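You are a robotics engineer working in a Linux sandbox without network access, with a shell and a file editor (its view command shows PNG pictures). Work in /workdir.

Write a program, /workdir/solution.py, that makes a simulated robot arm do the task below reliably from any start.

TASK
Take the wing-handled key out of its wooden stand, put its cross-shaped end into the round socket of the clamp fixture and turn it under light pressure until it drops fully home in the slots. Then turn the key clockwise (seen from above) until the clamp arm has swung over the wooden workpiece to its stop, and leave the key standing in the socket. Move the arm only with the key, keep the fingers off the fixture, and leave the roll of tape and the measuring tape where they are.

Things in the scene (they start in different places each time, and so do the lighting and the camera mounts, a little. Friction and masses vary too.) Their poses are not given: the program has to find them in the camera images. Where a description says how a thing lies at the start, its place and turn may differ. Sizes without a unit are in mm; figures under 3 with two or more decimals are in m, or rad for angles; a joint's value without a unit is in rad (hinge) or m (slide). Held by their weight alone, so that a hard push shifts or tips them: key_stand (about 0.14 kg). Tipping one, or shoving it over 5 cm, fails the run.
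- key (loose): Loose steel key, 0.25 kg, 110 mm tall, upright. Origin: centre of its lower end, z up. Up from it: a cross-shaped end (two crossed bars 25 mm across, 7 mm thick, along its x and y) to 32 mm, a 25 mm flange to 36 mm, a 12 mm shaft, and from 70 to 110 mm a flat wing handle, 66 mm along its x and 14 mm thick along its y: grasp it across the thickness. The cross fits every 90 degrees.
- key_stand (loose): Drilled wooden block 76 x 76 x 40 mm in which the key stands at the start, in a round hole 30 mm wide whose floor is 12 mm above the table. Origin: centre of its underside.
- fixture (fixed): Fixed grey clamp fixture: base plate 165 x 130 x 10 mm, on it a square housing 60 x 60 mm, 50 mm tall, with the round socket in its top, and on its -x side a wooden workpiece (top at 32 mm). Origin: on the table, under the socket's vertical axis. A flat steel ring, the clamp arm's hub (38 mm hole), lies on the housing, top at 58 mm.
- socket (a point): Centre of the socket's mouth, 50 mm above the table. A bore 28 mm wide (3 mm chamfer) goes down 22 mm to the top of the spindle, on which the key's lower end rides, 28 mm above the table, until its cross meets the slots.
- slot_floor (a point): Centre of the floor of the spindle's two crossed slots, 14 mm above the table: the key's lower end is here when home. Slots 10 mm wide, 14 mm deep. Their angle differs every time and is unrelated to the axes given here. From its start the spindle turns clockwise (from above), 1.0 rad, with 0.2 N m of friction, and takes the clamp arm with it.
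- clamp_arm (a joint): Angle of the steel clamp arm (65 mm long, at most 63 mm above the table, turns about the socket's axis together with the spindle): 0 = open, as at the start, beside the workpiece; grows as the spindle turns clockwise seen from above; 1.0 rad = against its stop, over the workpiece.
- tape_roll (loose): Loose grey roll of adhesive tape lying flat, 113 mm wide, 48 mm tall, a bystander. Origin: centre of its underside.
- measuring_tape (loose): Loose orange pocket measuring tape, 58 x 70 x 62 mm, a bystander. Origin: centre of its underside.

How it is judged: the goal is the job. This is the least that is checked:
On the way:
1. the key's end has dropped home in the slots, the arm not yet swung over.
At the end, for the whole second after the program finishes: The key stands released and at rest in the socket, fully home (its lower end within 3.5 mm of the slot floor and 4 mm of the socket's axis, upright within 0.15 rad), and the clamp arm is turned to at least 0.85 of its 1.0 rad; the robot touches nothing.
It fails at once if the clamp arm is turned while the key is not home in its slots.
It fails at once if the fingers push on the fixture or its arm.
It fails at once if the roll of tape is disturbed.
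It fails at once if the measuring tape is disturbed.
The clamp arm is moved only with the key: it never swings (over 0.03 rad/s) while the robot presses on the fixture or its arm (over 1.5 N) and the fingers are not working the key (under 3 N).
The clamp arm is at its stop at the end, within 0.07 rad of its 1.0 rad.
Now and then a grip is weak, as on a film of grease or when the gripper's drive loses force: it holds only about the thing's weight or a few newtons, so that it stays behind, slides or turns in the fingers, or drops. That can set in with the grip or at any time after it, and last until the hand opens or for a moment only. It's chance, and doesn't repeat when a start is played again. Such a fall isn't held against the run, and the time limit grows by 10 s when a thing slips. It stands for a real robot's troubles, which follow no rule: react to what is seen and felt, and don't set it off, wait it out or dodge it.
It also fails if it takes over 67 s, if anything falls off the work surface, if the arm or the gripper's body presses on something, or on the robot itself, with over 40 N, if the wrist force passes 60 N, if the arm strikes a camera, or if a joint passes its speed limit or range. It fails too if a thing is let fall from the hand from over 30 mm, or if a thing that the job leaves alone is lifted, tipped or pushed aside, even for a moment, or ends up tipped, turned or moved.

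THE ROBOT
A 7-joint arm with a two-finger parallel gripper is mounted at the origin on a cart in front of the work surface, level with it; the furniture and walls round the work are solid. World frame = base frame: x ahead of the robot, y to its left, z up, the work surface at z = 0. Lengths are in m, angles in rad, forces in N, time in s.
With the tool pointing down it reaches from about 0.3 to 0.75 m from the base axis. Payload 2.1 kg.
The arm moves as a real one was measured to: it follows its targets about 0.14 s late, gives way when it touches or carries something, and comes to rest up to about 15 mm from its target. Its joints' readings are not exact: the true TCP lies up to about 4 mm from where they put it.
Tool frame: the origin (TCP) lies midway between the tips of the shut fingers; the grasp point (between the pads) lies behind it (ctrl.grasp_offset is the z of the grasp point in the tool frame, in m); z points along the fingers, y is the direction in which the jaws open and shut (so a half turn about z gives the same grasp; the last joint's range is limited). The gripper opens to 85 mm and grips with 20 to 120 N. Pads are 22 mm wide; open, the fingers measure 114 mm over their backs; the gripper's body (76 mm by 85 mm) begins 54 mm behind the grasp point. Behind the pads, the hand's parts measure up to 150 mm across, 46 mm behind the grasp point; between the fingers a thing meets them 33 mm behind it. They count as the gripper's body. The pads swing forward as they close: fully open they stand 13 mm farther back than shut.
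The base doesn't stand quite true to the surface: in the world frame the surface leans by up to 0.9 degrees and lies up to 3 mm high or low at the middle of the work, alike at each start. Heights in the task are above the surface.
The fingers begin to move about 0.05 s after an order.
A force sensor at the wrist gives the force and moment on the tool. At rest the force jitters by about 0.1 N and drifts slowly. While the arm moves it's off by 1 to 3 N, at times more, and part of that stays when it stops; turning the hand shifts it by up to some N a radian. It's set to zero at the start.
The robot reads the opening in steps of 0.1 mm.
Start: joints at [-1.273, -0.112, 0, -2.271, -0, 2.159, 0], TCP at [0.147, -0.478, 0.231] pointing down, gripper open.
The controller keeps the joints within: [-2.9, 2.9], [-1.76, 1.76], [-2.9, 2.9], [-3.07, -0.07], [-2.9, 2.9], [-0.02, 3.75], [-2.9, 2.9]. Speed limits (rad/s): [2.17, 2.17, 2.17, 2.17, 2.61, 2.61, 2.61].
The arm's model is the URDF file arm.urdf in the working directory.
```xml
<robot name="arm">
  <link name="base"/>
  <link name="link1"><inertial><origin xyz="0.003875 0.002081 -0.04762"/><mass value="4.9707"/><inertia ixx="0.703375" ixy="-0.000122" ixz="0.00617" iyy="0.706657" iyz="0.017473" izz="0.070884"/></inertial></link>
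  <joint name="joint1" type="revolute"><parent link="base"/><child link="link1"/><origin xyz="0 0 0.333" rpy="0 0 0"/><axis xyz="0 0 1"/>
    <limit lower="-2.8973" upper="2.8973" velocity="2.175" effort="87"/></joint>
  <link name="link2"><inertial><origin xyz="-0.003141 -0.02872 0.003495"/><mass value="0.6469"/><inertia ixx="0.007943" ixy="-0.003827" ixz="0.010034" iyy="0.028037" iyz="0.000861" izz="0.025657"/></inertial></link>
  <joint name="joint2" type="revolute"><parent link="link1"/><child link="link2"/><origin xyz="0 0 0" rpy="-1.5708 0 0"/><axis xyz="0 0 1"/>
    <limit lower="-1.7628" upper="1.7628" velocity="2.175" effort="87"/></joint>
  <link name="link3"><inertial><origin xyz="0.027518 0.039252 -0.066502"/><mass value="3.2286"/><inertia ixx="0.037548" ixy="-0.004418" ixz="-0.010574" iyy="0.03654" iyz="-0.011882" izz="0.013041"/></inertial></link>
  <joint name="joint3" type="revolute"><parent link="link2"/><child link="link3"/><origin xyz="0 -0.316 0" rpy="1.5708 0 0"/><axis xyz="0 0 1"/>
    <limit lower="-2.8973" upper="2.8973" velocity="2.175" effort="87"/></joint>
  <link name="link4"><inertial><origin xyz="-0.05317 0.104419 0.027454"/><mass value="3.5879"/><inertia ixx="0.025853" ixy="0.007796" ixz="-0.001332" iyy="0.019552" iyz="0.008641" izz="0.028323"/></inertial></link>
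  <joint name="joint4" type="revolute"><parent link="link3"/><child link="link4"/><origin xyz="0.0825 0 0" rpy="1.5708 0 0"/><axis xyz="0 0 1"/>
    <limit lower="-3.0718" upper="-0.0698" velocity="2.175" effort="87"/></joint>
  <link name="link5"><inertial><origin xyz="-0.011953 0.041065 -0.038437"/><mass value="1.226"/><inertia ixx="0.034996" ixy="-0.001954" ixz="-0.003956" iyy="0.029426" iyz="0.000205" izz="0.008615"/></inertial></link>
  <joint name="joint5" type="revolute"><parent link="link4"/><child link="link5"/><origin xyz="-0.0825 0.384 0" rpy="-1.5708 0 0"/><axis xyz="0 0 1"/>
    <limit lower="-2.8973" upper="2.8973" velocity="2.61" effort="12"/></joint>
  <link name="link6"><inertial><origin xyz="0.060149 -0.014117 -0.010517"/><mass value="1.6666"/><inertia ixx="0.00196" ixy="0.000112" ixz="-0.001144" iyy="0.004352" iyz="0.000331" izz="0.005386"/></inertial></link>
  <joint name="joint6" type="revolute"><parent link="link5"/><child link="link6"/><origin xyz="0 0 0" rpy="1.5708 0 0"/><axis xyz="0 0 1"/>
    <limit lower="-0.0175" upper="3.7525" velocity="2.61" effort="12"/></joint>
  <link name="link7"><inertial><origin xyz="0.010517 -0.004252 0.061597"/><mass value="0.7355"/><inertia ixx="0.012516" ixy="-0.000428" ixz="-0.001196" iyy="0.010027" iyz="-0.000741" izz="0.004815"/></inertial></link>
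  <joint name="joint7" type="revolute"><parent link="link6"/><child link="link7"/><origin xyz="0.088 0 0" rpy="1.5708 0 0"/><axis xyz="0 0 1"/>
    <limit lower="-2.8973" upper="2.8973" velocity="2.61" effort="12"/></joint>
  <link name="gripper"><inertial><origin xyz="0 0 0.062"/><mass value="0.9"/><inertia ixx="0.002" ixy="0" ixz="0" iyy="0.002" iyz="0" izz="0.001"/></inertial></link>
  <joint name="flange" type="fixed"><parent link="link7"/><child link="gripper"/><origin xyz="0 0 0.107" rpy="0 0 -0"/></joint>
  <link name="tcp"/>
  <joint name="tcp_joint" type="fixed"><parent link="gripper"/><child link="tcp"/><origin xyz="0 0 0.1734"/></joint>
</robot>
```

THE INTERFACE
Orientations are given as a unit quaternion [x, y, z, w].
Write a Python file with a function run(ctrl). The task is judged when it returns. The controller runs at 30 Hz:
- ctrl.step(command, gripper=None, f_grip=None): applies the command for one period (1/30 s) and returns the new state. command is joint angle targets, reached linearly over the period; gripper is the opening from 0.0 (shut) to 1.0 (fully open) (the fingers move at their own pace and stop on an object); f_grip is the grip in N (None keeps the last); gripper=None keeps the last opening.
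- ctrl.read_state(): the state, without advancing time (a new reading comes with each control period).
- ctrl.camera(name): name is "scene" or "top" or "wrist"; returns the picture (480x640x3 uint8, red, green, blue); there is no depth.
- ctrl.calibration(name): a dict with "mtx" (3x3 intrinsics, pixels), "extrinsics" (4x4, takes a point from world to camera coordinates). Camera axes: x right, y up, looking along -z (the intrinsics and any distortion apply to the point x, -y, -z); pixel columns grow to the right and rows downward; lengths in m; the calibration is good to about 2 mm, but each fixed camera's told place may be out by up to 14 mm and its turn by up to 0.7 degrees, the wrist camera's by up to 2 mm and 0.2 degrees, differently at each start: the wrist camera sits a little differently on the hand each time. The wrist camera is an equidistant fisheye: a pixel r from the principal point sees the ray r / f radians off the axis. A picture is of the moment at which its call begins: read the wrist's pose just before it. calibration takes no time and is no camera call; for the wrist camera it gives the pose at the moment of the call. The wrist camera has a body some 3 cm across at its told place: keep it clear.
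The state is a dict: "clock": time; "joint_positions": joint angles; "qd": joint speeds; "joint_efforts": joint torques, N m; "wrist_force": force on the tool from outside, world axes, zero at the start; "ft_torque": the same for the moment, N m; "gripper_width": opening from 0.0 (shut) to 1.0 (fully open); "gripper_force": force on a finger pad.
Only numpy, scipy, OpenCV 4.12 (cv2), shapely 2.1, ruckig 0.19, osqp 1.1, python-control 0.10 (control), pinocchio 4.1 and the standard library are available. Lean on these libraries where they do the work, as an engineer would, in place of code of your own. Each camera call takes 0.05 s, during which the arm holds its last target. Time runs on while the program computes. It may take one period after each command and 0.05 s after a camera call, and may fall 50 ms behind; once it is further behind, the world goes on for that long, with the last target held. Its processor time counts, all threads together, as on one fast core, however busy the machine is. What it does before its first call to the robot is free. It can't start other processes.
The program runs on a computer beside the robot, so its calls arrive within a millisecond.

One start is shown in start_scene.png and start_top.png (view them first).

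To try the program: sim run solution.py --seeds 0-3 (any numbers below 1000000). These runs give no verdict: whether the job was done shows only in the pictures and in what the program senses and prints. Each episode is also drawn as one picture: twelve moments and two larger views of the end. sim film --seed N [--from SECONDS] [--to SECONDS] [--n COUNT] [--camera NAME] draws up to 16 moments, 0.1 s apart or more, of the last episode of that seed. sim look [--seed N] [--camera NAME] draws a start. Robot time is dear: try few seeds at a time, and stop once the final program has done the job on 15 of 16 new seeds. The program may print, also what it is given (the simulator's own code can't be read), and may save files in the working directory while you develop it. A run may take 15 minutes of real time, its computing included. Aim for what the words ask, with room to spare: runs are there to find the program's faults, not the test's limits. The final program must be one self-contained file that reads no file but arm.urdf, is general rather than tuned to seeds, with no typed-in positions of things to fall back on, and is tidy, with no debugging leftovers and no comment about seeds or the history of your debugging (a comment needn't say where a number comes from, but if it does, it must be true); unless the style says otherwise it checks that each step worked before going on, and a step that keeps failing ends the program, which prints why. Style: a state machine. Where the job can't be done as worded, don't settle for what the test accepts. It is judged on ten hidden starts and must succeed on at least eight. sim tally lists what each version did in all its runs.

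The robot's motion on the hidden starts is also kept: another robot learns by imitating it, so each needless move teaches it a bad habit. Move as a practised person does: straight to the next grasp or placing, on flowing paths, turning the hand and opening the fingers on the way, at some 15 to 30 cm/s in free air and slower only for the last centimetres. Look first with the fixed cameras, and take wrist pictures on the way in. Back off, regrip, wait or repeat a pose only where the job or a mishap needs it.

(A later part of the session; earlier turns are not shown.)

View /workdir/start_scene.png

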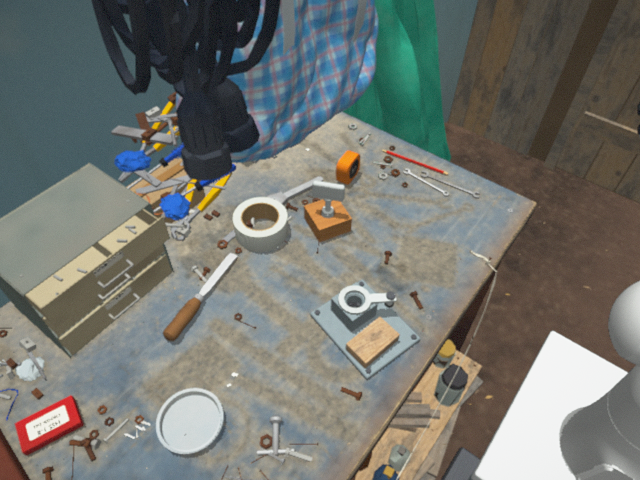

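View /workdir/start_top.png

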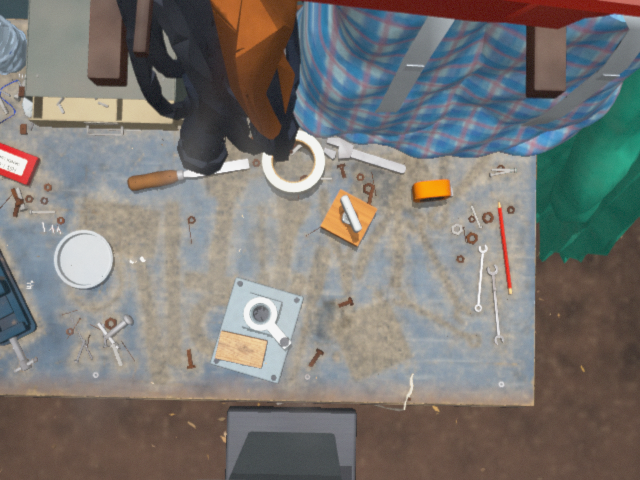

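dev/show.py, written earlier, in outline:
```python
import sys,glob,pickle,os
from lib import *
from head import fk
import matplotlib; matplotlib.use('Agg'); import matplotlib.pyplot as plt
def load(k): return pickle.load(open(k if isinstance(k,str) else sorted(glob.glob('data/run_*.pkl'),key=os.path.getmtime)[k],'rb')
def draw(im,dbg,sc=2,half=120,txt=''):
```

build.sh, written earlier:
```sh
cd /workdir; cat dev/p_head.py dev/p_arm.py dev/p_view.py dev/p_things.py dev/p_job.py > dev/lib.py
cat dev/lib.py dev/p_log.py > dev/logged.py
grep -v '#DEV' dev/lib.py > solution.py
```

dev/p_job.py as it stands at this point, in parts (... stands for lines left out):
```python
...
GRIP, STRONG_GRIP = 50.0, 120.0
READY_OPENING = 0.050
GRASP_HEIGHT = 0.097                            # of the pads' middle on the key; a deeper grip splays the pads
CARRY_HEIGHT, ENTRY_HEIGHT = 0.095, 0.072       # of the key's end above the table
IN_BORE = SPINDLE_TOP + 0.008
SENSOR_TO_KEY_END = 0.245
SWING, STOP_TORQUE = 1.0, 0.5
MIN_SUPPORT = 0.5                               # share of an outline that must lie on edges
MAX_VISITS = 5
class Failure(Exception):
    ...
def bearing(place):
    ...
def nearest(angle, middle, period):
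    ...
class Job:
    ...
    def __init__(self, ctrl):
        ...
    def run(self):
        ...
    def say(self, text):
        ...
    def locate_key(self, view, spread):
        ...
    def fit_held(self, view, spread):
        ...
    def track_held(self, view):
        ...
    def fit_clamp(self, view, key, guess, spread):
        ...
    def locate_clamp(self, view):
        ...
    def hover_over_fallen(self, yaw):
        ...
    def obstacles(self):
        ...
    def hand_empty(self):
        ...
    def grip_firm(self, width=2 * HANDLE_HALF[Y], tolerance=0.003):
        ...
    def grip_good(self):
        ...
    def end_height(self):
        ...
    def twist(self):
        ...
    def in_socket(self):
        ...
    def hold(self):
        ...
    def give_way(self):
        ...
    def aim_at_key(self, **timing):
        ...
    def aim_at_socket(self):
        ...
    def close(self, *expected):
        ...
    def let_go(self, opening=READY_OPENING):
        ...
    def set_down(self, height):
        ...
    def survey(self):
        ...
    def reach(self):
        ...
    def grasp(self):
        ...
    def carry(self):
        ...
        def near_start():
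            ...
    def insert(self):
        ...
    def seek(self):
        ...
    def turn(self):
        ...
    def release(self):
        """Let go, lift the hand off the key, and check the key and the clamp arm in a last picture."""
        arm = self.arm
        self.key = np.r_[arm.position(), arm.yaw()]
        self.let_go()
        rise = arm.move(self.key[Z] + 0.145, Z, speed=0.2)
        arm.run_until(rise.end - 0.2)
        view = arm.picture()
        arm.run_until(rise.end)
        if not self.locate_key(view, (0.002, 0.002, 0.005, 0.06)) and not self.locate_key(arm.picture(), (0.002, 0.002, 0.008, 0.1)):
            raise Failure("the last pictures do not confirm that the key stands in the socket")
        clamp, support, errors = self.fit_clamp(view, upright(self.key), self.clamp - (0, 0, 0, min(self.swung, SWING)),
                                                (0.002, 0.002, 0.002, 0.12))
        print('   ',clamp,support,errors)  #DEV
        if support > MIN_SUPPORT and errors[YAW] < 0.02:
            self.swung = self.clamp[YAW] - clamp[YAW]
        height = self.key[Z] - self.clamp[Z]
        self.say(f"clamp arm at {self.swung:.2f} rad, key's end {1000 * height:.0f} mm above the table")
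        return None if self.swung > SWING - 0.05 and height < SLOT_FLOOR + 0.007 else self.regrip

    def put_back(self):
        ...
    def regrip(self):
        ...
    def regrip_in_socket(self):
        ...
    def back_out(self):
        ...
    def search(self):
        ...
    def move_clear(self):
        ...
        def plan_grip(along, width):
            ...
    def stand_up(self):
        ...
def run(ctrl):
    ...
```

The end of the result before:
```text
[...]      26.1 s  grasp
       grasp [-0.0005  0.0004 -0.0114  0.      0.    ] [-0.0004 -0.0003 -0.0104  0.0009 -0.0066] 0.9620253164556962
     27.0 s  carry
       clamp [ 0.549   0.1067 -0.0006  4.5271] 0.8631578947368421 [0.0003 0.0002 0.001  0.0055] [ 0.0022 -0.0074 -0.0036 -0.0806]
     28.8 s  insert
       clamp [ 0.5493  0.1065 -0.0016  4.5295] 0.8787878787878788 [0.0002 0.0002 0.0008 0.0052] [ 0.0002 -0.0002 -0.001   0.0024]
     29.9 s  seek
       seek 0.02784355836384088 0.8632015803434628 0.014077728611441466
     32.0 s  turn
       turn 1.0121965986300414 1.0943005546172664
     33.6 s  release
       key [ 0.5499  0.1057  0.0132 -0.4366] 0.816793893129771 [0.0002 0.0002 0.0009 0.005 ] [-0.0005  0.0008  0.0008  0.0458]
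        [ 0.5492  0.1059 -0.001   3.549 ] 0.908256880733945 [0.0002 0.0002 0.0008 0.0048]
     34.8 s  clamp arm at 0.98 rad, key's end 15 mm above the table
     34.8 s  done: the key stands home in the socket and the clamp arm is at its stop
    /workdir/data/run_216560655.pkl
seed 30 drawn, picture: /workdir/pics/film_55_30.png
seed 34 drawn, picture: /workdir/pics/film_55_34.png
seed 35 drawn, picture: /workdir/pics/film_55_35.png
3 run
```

```bash
cd /workdir; python3 dev/show.py 216560655 20 35; cp dev/b.png dev/c.png; python3 dev/show.py 216568229 27.5 35.2
```

View /workdir/dev/c.png

View /workdir/dev/b.png

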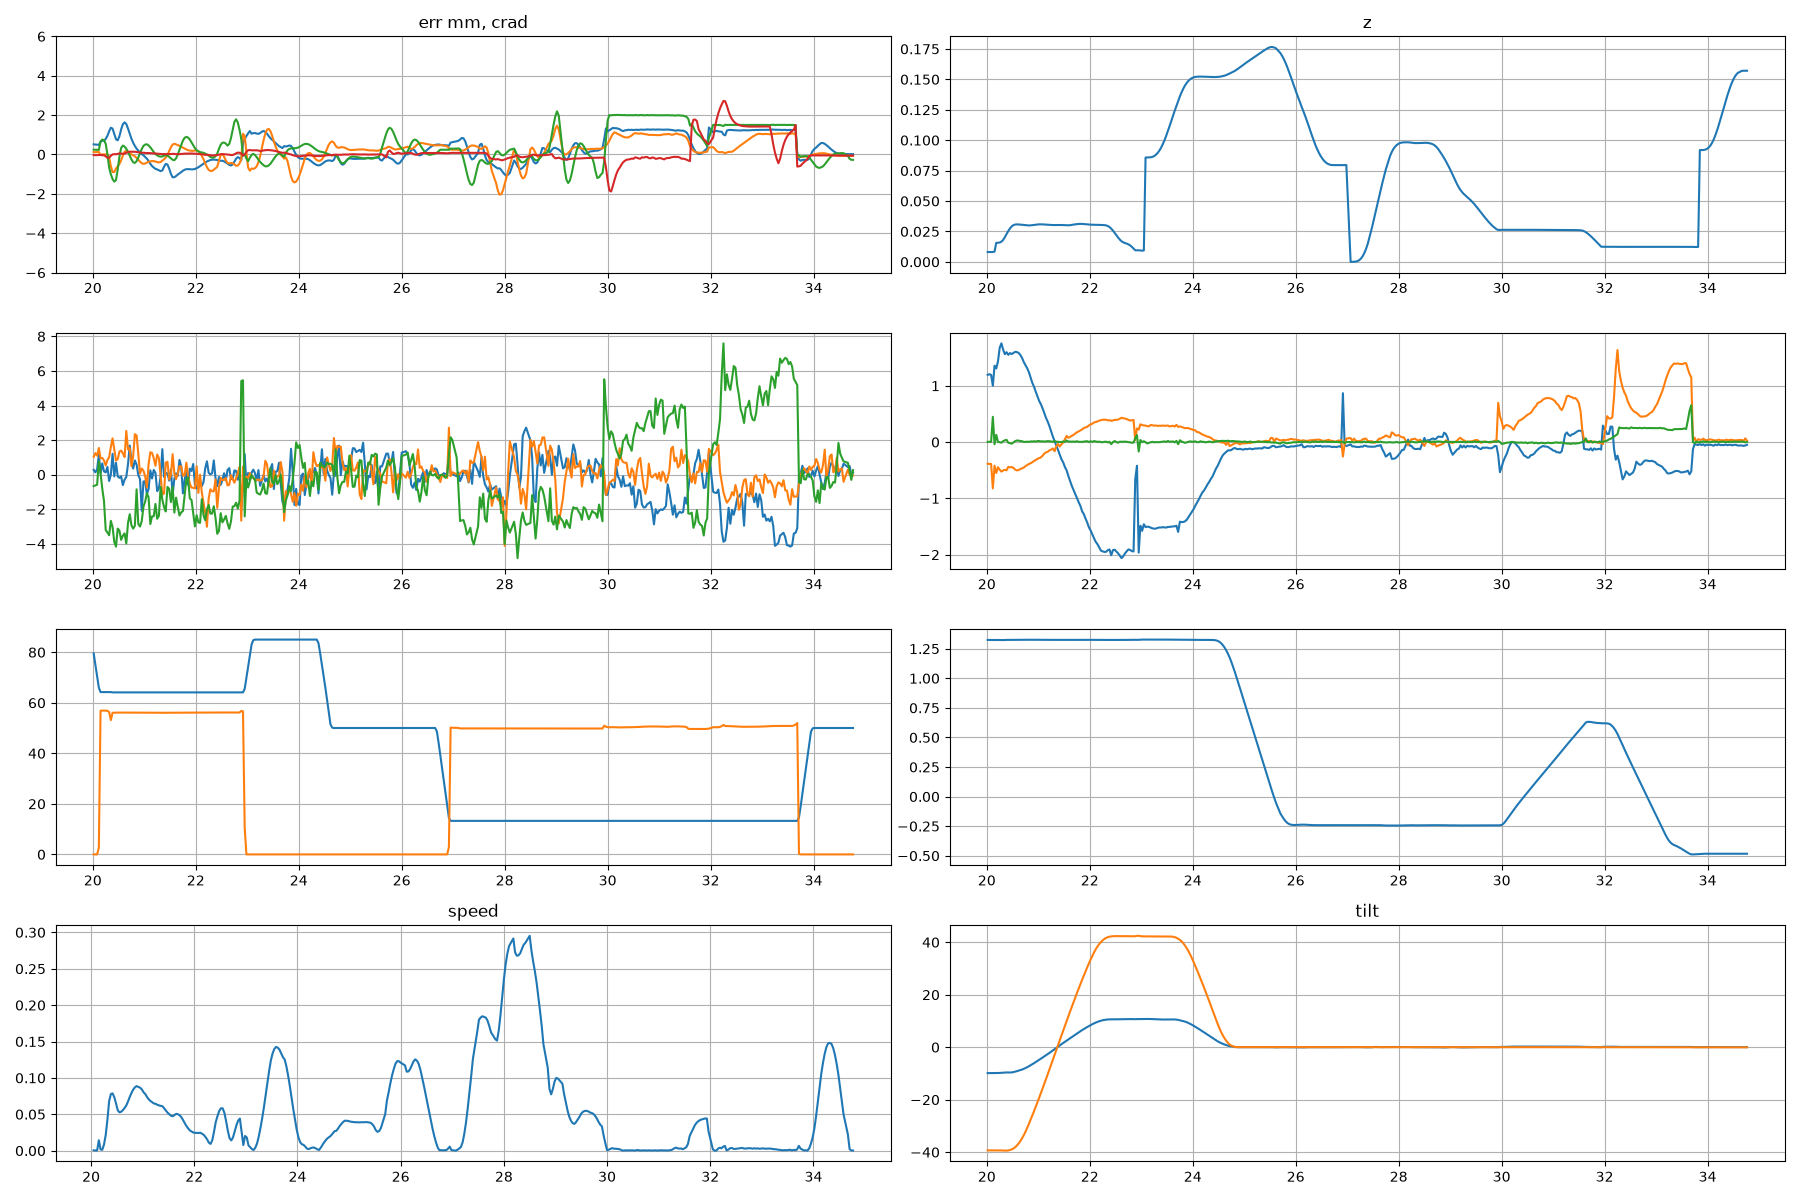

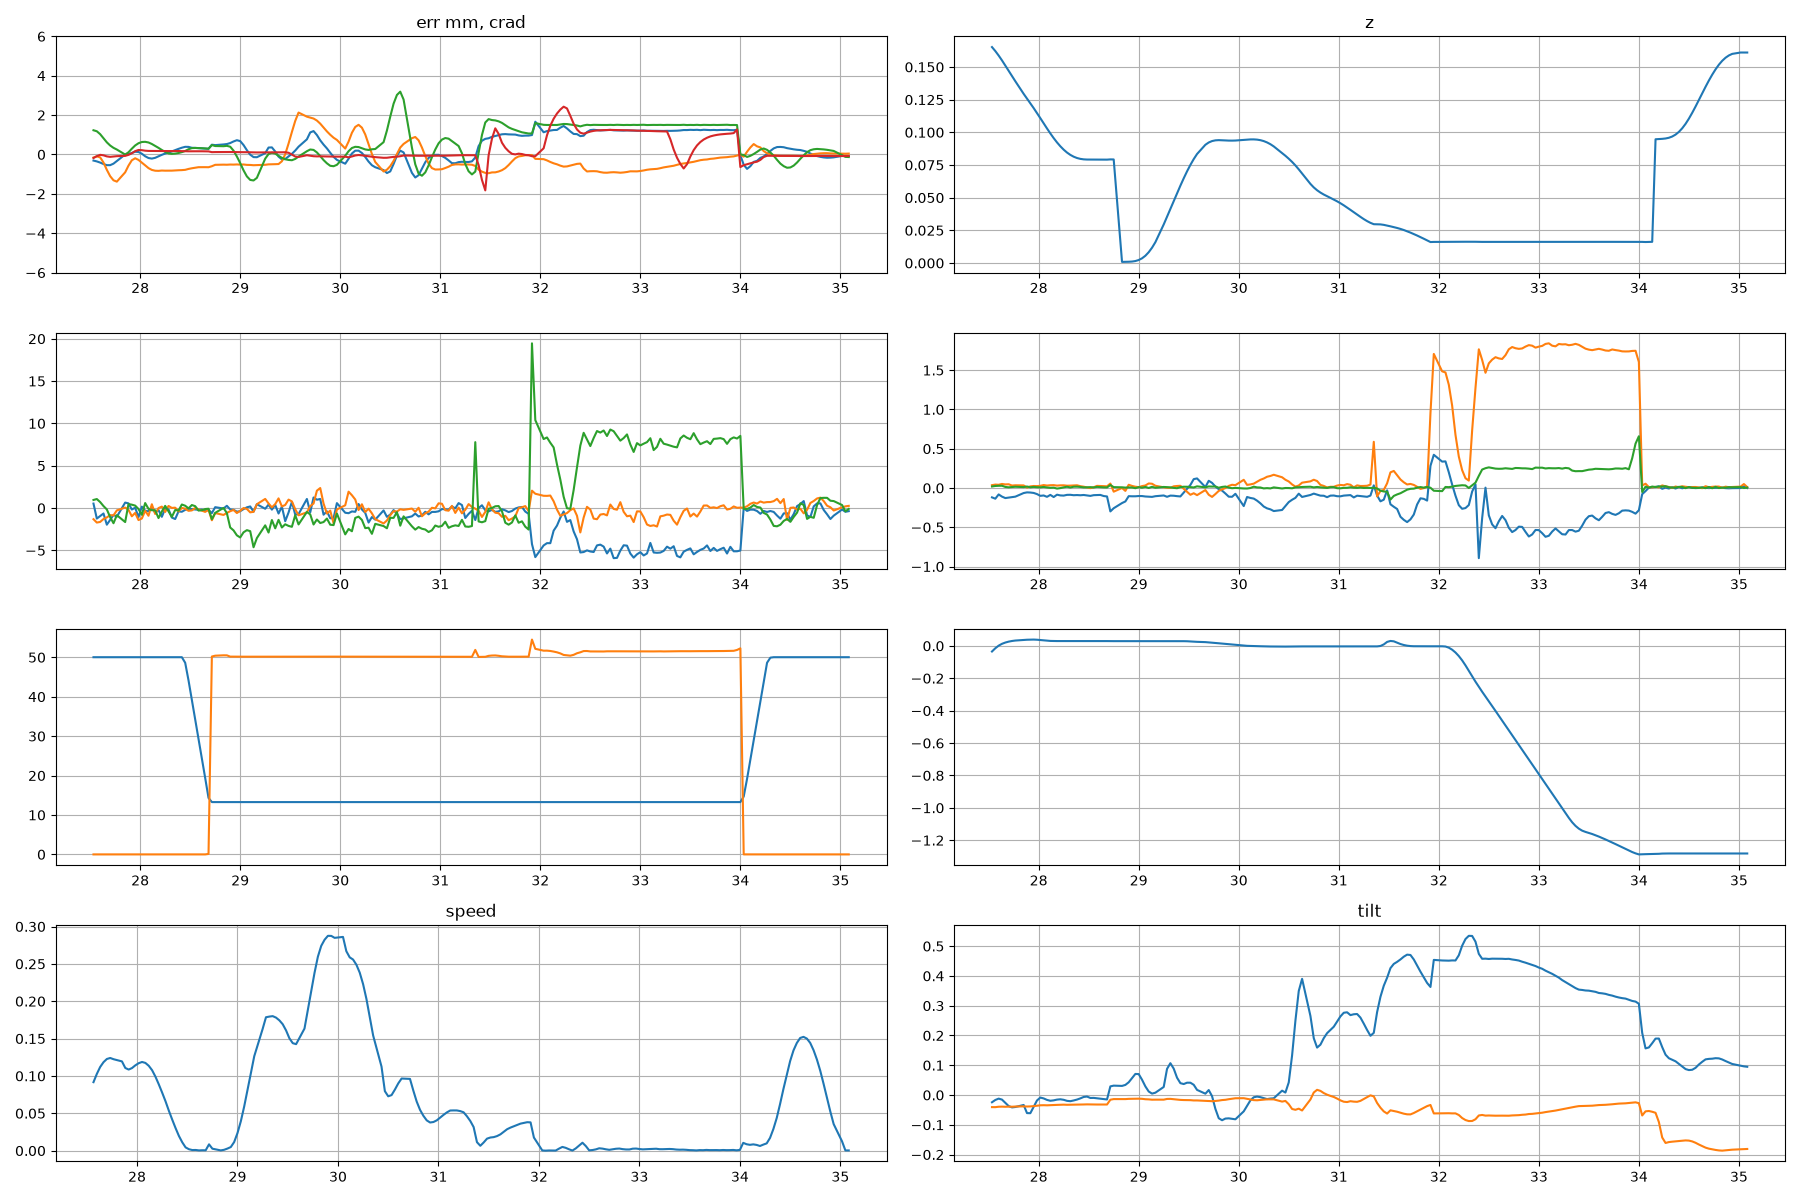

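```bash
cd /workdir; sed -i 's/self.swung > SWING - 0.05/self.swung > SWING - 0.06/' dev/p_job.py; sh dev/build.sh; cat > dev/p_inj.py <<'E'

_say=Job.say;_J={}
def _s(self,text):
    _say(self,text)
    if text==INJ[0] and 't' not in _J: _J['t']=self.arm.now+INJ[1]
Job.say=_s
_step=Arm.step
def _st(self,extra_lead=0.0):
    keep=self.opening
    if 't' in _J and self.now>_J['t'] and 'end' not in _J:
        _J['n']=_J.get('n',0)+1
        if keep>0 or _J['n']>INJ[2]: _J['end']=1
        else: self.opening=INJ[3]
    _step(self,extra_lead); self.opening=keep
Arm.step=_st
_lc=Job.locate_clamp
def _l(self,view):
    r=_lc(self,view)
    if r and len(INJ)>4 and _J.get('k',0)<2: _J['k']=_J.get('k',0)+1; self.clamp[:2]+=INJ[4]
    return r
Job.locate_clamp=_l
E
i=0; for inj in '("carry",0.2,99,0.0155)' '("carry",1.0,2,0.016)' '("insert",0.45,5,0.018)' '("seek",0.3,99,0.0145)' '("turn",0.7,99,0.017)' '("none",0,0,0,(0.002,-0.002))' '("none",0,0,0,(-0.005,0.004))'; do (cat dev/lib.py; echo "INJ=$inj"; cat dev/p_inj.py dev/p_log.py) > dev/inj$i.py; (echo "== $inj"; sim run dev/inj$i.py --seeds $((40+i)) | grep -v -e '^       held' -e '^          ' -e printed -e drawn -e '^       key' -e '^       grasp' -e '^       clamp' -e '^        \[') ; i=$((i+1)); done
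```

```text
== ("carry",0.2,99,0.0155)
seed 40: ran (13.23 s, 0.07 s of it while the program computed)
  peaks (forces smoothed over 0.04 s; joint_speed as a share of its limit): {'wrist_N': 9.49, 'joint_speed': 0.41}
      0.0 s  survey
      0.1 s  reach
      2.5 s  grasp
      3.4 s  carry
      3.6 s  the grip is weak
      3.6 s  put_back
      4.0 s  regrip
      4.4 s  grasp
      5.0 s  carry
      7.1 s  insert
      8.1 s  seek
       seek 0.02967634443761973 0.20869433011298377 0.015748610630481167
      9.0 s  turn
       turn 1.0738250036608517 1.1066501206259072
     10.8 s  release
     11.9 s  clamp arm at 1.00 rad, key's end 12 mm above the table
     11.9 s  done: the key stands home in the socket and the clamp arm is at its stop
    /workdir/data/run_216680979.pkl
1 run
== ("carry",1.0,2,0.016)
seed 41: ran (39.28 s, 0.61 s of it while the program computed)
  peaks (forces smoothed over 0.04 s; joint_speed as a share of its limit): {'wrist_N': 8.79, 'joint_speed': 0.77}
      0.0 s  survey
      0.1 s  reach
      3.4 s  grasp
      4.2 s  carry
      5.5 s  the key has left the fingers
      5.5 s  search
       spot [0.496  0.014  0.0105 2.9322 0.08   0.    ] 2127.3765
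      9.0 s  move_clear
       fallen [0.5059 0.0095 0.0126 2.9643 0.0856 0.044 ] 0.9191176470588235 [0.0002 0.0001 0.0009 0.0049 0.019  0.0672] [-0.0023  0.0003 -0.0003  0.0322  0.0056  0.044 ]
       room 0.00853639086035579 [0.5529 0.0011 0.0107] 0.025 [0.42 0.08] 0.1338155083040054
     17.7 s  stand_up
       fallen [0.4253 0.0508 0.0136 1.7667 0.0845 0.0064] 0.7897727272727273 [0.0001 0.0002 0.0012 0.0032 0.0238 0.0208] [-0.0003  0.0003  0.0007  0.0076  0.0045  0.0064]
     27.1 s  reach
     28.9 s  grasp
     29.8 s  carry
     31.4 s  insert
     32.4 s  seek
       seek 0.028990397219751655 1.135209842118332 0.01519726926587558
     35.1 s  turn
       turn 1.0435254172688333 1.125033220639689
     36.9 s  release
     38.0 s  clamp arm at 1.00 rad, key's end 16 mm above the table
     38.0 s  done: the key stands home in the socket and the clamp arm is at its stop
    /workdir/data/run_216735857.pkl
1 run
== ("insert",0.45,5,0.018)
seed 42: ran (13.66 s, 0.09 s of it while the program computed)
  peaks (forces smoothed over 0.04 s; joint_speed as a share of its limit): {'wrist_N': 10.65, 'joint_speed': 0.38}
      0.0 s  survey
      0.1 s  reach
      3.5 s  grasp
      4.4 s  carry
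      6.5 s  insert
      8.0 s  the key has moved in the fingers by 25 mm and 0.01 rad
      8.0 s  seek
      8.0 s  regrip_in_socket
      8.0 s  regrip
      8.4 s  grasp
      9.3 s  seek
       seek 0.015549021182323246 -8.087518616556322e-06 0.015592588574818749
      9.5 s  turn
       turn 1.0402560810434451 1.1506087718456373
     11.2 s  release
     12.4 s  clamp arm at 1.00 rad, key's end 13 mm above the table
     12.4 s  done: the key stands home in the socket and the clamp arm is at its stop
    /workdir/data/run_216765762.pkl
1 run
== ("seek",0.3,99,0.0145)
seed 43: ran (14.36 s, 0.07 s of it while the program computed)
  peaks (forces smoothed over 0.04 s; joint_speed as a share of its limit): {'wrist_N': 7.88, 'joint_speed': 0.42}
      0.0 s  survey
      0.1 s  reach
      3.1 s  grasp
      3.9 s  carry
      6.0 s  insert
      6.9 s  seek
      7.3 s  regrip_in_socket
      7.3 s  regrip
      7.6 s  grasp
      8.2 s  seek
       seek 0.029838757685359377 0.7691582344360057 0.015880010554406385
     10.2 s  turn
       turn 1.0512502483130706 1.1324044387995988
     11.9 s  release
     13.1 s  clamp arm at 1.00 rad, key's end 16 mm above the table
     13.1 s  done: the key stands home in the socket and the clamp arm is at its stop
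    /workdir/data/run_216803669.pkl
1 run
== ("turn",0.7,99,0.017)
seed 44: ran (14.45 s, 0.12 s of it while the program computed)
  peaks (forces smoothed over 0.04 s; joint_speed as a share of its limit): {'wrist_N': 8.45, 'joint_speed': 0.39}
      0.0 s  survey
      0.1 s  reach
      3.7 s  grasp
      4.5 s  carry
      6.8 s  insert
      7.7 s  seek
       seek 0.02950594657467184 0.43260914273825385 0.016097773106766255
      8.9 s  turn
      9.8 s  the grip has given way
      9.8 s  regrip_in_socket
      9.8 s  regrip
     10.1 s  grasp
     10.7 s  seek
       seek 0.014216865418464158 0.0016581426407764888 0.014259649875748456
     10.8 s  turn
       turn 1.0577378550716507 0.5765612096978482
     12.0 s  release
     13.2 s  clamp arm at 1.01 rad, key's end 16 mm above the table
     13.2 s  done: the key stands home in the socket and the clamp arm is at its stop
    /workdir/data/run_216840874.pkl
1 run
== ("none",0,0,0,(0.002,-0.002))
seed 45: ran (11.36 s, 0.09 s of it while the program computed)
  peaks (forces smoothed over 0.04 s; joint_speed as a share of its limit): {'wrist_N': 11.22, 'joint_speed': 0.38}
      0.0 s  survey
      0.1 s  reach
      3.0 s  grasp
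      3.9 s  carry
      5.3 s  insert
      6.8 s  seek
       seek 0.011122533717246497 -0.004837726075176962 0.011121309012901906
      7.0 s  turn
       turn 1.098972865752972 1.2071204277270886
      8.9 s  release
     10.1 s  clamp arm at 1.00 rad, key's end 10 mm above the table
     10.1 s  done: the key stands home in the socket and the clamp arm is at its stop
    /workdir/data/run_216863949.pkl
1 run
== ("none",0,0,0,(-0.005,0.004))
seed 46: ran (17.27 s, 0.08 s of it while the program computed)
  peaks (forces smoothed over 0.04 s; joint_speed as a share of its limit): {'wrist_N': 11.6, 'joint_speed': 0.51}
      0.0 s  survey
      0.1 s  reach
      3.3 s  grasp
      4.2 s  carry
      6.2 s  insert
      7.5 s  the key's end is caught at the socket's mouth
      7.5 s  back_out
      9.1 s  insert
     10.0 s  seek
       seek 0.02861132033052786 1.3898745892405575 0.014840963583689314
     13.1 s  turn
       turn 1.0461599232787462 1.1314696330908207
     14.8 s  release
     16.0 s  clamp arm at 1.00 rad, key's end 15 mm above the table
     16.0 s  done: the key stands home in the socket and the clamp arm is at its stop
    /workdir/data/run_216893765.pkl
1 run
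```

```bash
cd /workdir; python3 dev/show.py 216863949 0 12; python3 - <<'E'
import pickle,numpy as np
np.set_printoptions(precision=4,suppress=True,linewidth=200)
d=pickle.load(open('data/run_216863949.pkl','rb'))
for f in d['fits']: print('%.2f'%d['pics'][f[0]][3]['clock'],f[1],f[4][0],round(f[4][1],2))
E
```

View /workdir/dev/a.png

```text
2.51 key_outline [ 0.416   0.0763  0.0117 -0.9833] 0.98
2.92 key_outline [ 0.4168  0.0749  0.0114 -0.9857] 0.92
3.81 key_outline [ 0.0006  0.0002 -0.0133 -0.0028  0.0017] 0.88
4.26 key_outline [ 0.0006  0.0002 -0.0134 -0.0039  0.0029] 0.94
4.58 key_outline [ 0.0006  0.0002 -0.0132 -0.0039  0.001 ] 0.92
4.89 key_outline [ 0.0006  0.0002 -0.0133 -0.0039  0.0003] 0.86
5.24 key_outline [ 0.0006  0.0001 -0.0133 -0.0046  0.003 ] 0.93
5.24 clamp_outline [ 0.4413 -0.0816  0.0012  4.433 ] 0.94
5.56 key_outline [ 0.0005  0.0001 -0.0132 -0.0042  0.0033] 0.89
5.56 clamp_outline [ 0.4411 -0.0816  0.0035  4.4234] 0.93
6.74 key_outline [ 0.0006  0.0002 -0.0131 -0.0041  0.0009] 0.68
6.74 key_outline [ 0.0003  0.0002 -0.0129 -0.0476  0.0015] 0.6
6.92 key_outline [ 0.0006  0.0002 -0.0132 -0.0046  0.0011] 0.67
6.92 key_outline [ 0.0001  0.0002 -0.0128 -0.0622  0.0005] 0.6
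9.91 key_outline [ 0.4372 -0.0799  0.0137 -2.1585] 0.69
9.91 clamp_outline [ 0.4376 -0.0801  0.0035  3.4185] 0.85
```

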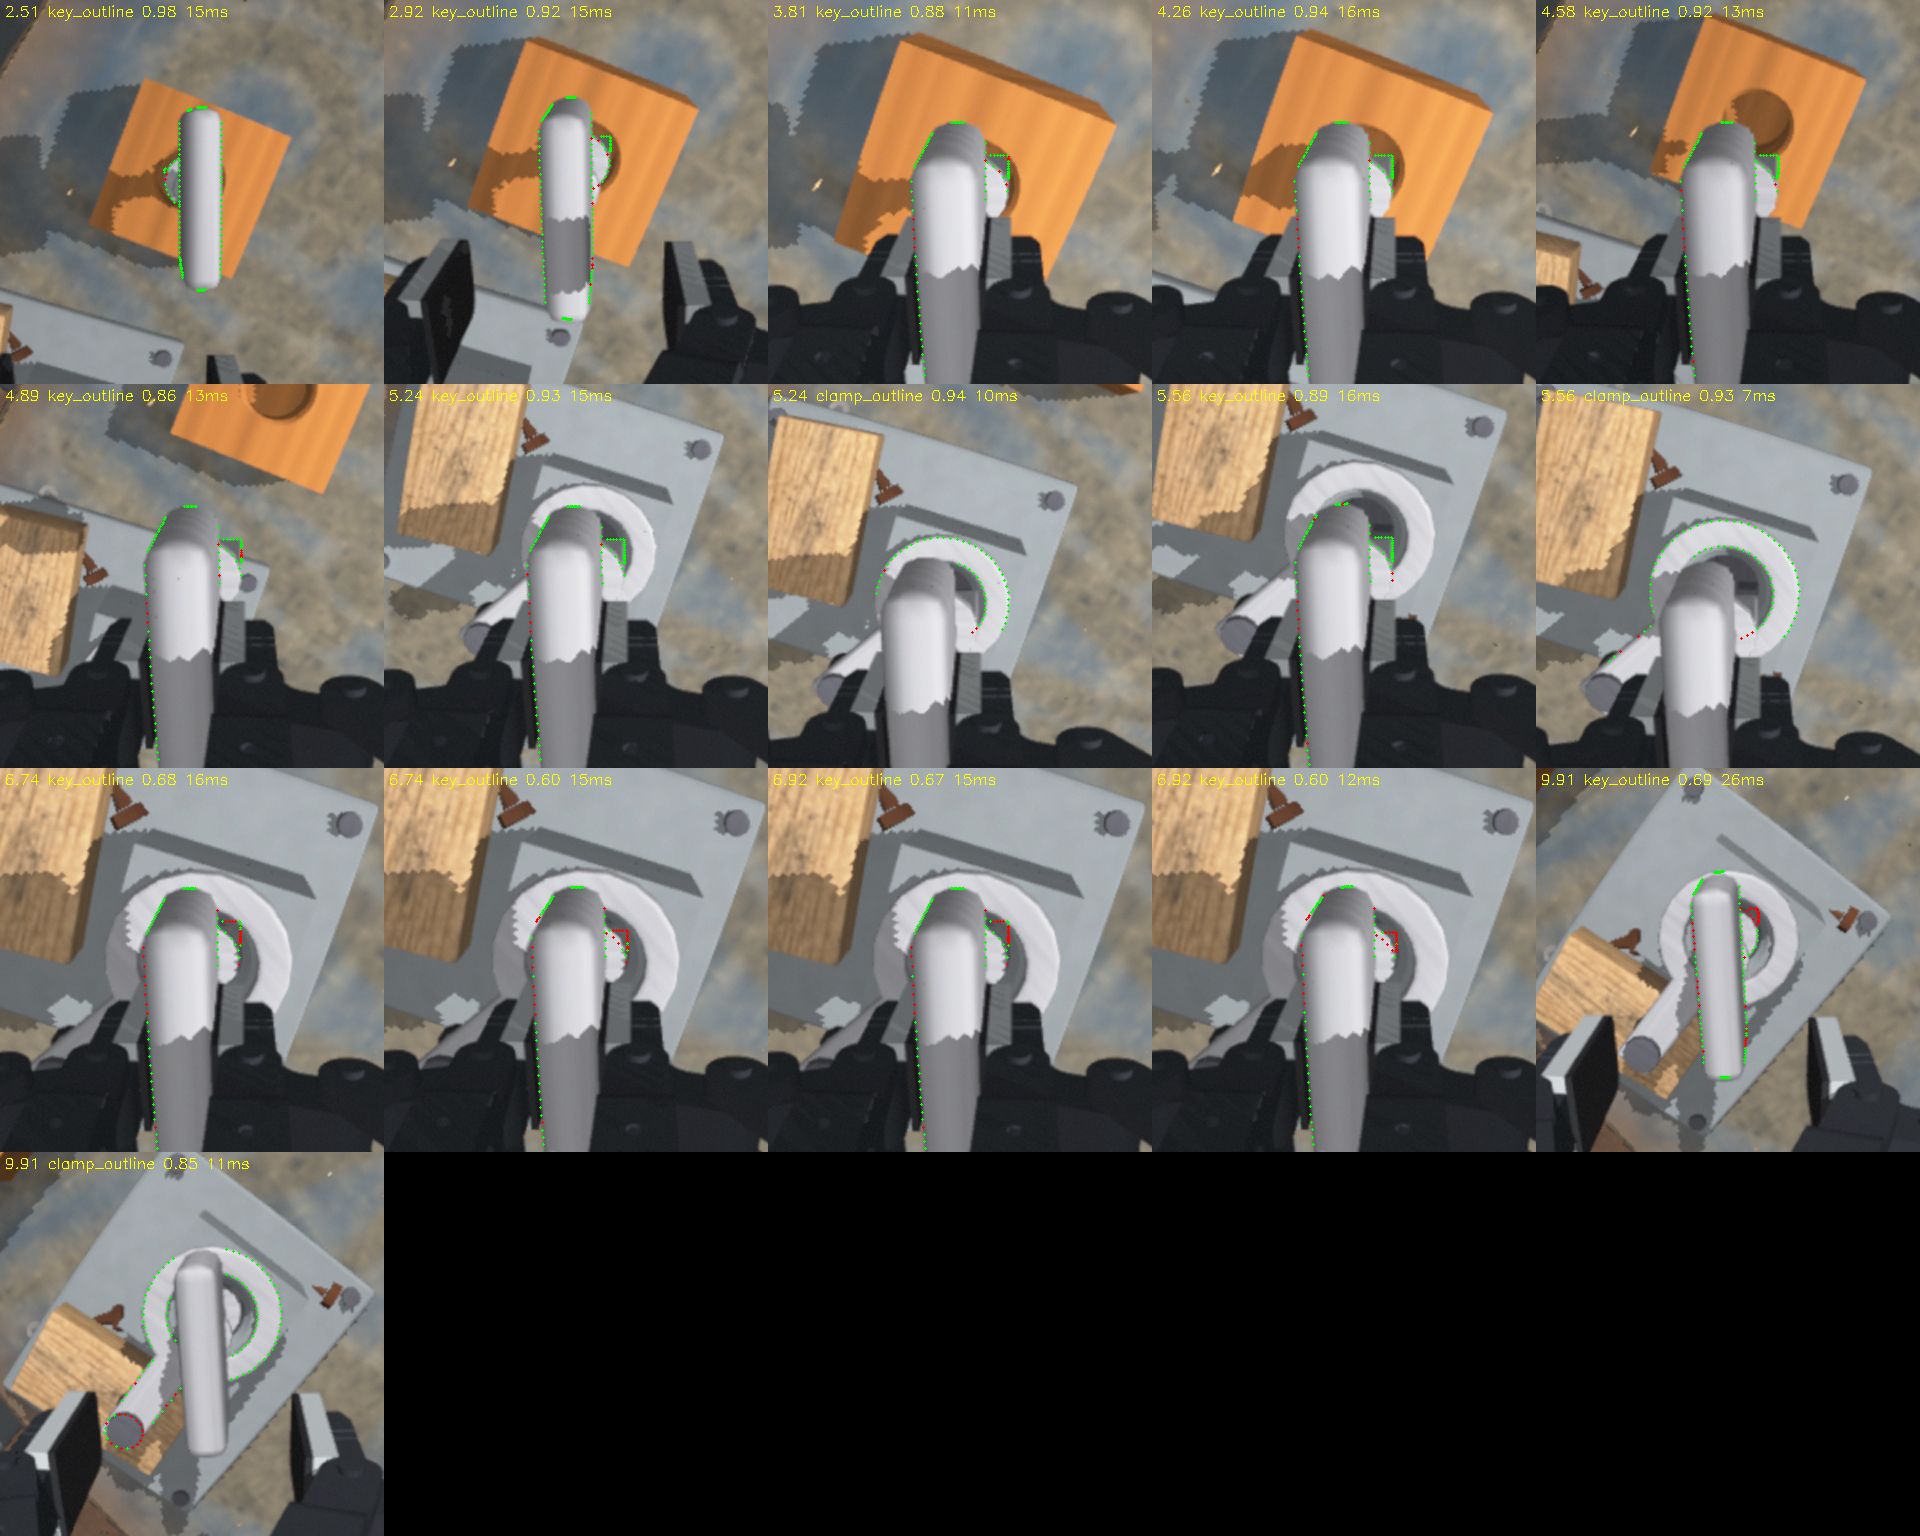

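```bash
cd /workdir; cat > dev/t_h.py <<'E'
from show import *
import time
np.set_printoptions(precision=3,suppress=True,linewidth=200)
none=lambda p:np.zeros(len(p),bool);E=[]
for f in sorted(glob.glob('data/run_*.pkl'),key=os.path.getmtime)[1:]:
    d=load(f);c=[x for x in d['fits'] if x[1]=='clamp_outline' and x[3][3]<.1 and x[4][2][3]<.0065 and x[4][1]>.7]
    if not c: continue
    v=View(d['pics'][0][1],d['pics'][0][2]);r,sc=spot_clamp(v)
    x,s,e=fit_outline(v,clamp_outline,upright,r,[.002,.002,.0001,.06],none)
    E.append([sc,r[3]-c[-1][4][0][3],x[3]-c[-1][4][0][3],s,*(1e3*(c[0][4][0]-c[0][2])[:3])])
E=np.array(E);print(len(E));print(np.percentile(E,[0,10,50,90,100],axis=0))
for f in sorted(glob.glob('data/start_*.pkl')):
    d=pickle.load(open(f,'rb'));a,b=View(*d['top']),View(*d['scene'])
    (c1,s1),(c2,s2)=spot_clamp(a),spot_clamp(b);(p1,t1),(p2,t2)=[spot_stand(v,WORK_CENTRE,WORK_HALF) for v in (a,b)]
    h=[spot_heading(v,np.r_[p[:2],.012]) for v,p in((a,p1),(b,p2))]
    print((c2-c1)[[0,1,3]],'%.2f %.2f'%(s1,s2),(p2-p1)[:2],'%.2f %.2f  %.2f'%(t1,t2,wrap(h[1]-h[0],np.pi)))
E
python3 dev/t_h.py
```

```text
26
[[ 0.588 -0.05  -0.022  0.514 -5.689 -7.378 -3.578]
 [ 0.596 -0.036 -0.016  0.775 -3.657 -3.823 -2.871]
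 [ 0.676  0.007 -0.008  0.861 -0.405  0.75  -0.372]
 [ 1.087  0.054  0.009  0.929  2.338  2.86   1.316]
 [ 1.147  0.084  0.035  0.964  6.054  4.187  3.086]]
[-0.016 -0.006 -0.07 ] 0.59 0.44 [-0.022 -0.004] 0.74 0.82  0.00
[ 0.012 -0.012  0.035] 0.65 0.77 [ 0.014 -0.006] 0.82 0.71  0.00
[ 0.004  0.014 -0.035] 0.59 0.75 [0.002 0.014] 0.85 0.64  0.00
[-0.022  0.02   0.   ] 0.88 0.47 [-0.02   0.018] 0.87 0.80  0.00
[ 0.006 -0.002  0.   ] 0.69 0.94 [ 0.014 -0.006] 0.88 0.60  0.00
[ 0.004 -0.006 -0.035] 0.66 0.64 [ 0.01  -0.006] 0.77 0.67  0.07
[0.016 0.008 0.   ] 0.59 0.62 [0.012 0.012] 0.75 0.73  0.00
[-0.016  0.01   0.   ] 0.60 0.73 [-0.02   0.012] 0.83 0.78  0.00
[-0.024  0.     0.035] 0.88 0.89 [-0.018  0.   ] 0.89 0.64  -0.07
[ 0.016 -0.004 -0.07 ] 0.66 0.69 [0.008 0.002] 0.88 0.73  0.00
[ 0.     0.002 -0.035] 0.52 0.60 [ 0.    -0.002] 0.86 0.61  -0.07
[ 0.012 -0.004 -0.035] 0.92 0.61 [0.006 0.002] 0.84 0.69  0.00
[ 0.    -0.016  0.   ] 0.59 0.69 [-0.004 -0.008] 0.84 0.73  0.07
[-0.018 -0.01   0.   ] 0.62 0.82 [-0.02  -0.008] 0.83 0.63  0.00
[ 0.002  0.002 -0.035] 0.77 0.55 [0.004 0.002] 0.86 0.68  0.00
[-0.016  0.     0.07 ] 0.73 0.85 [-0.012 -0.004] 0.85 0.85  0.00
[ 0.028 -0.004  0.035] 0.69 0.45 [0.022 0.002] 0.84 0.71  0.00
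[ 0.004  0.024 -0.035] 0.82 0.98 [0.002 0.034] 0.83 0.67  0.00
[-0.008 -0.004 -0.07 ] 0.74 0.66 [-0.01  -0.002] 0.85 0.61  0.00
[-0.02  -0.006 -0.035] 0.63 0.83 [-0.02  -0.002] 0.82 0.68  0.00
[0.004 0.    0.   ] 1.11 0.81 [ 0.006 -0.006] 0.82 0.61  0.00
[-0.006 -0.02  -0.035] 0.62 0.80 [-0.008 -0.016] 0.84 0.74  0.00
[-0.016  0.012  0.   ] 0.75 0.71 [-0.016  0.018] 0.82 0.74  0.00
[-0.008  0.012  0.   ] 1.06 0.62 [-0.014  0.012] 0.75 0.69  0.00
```

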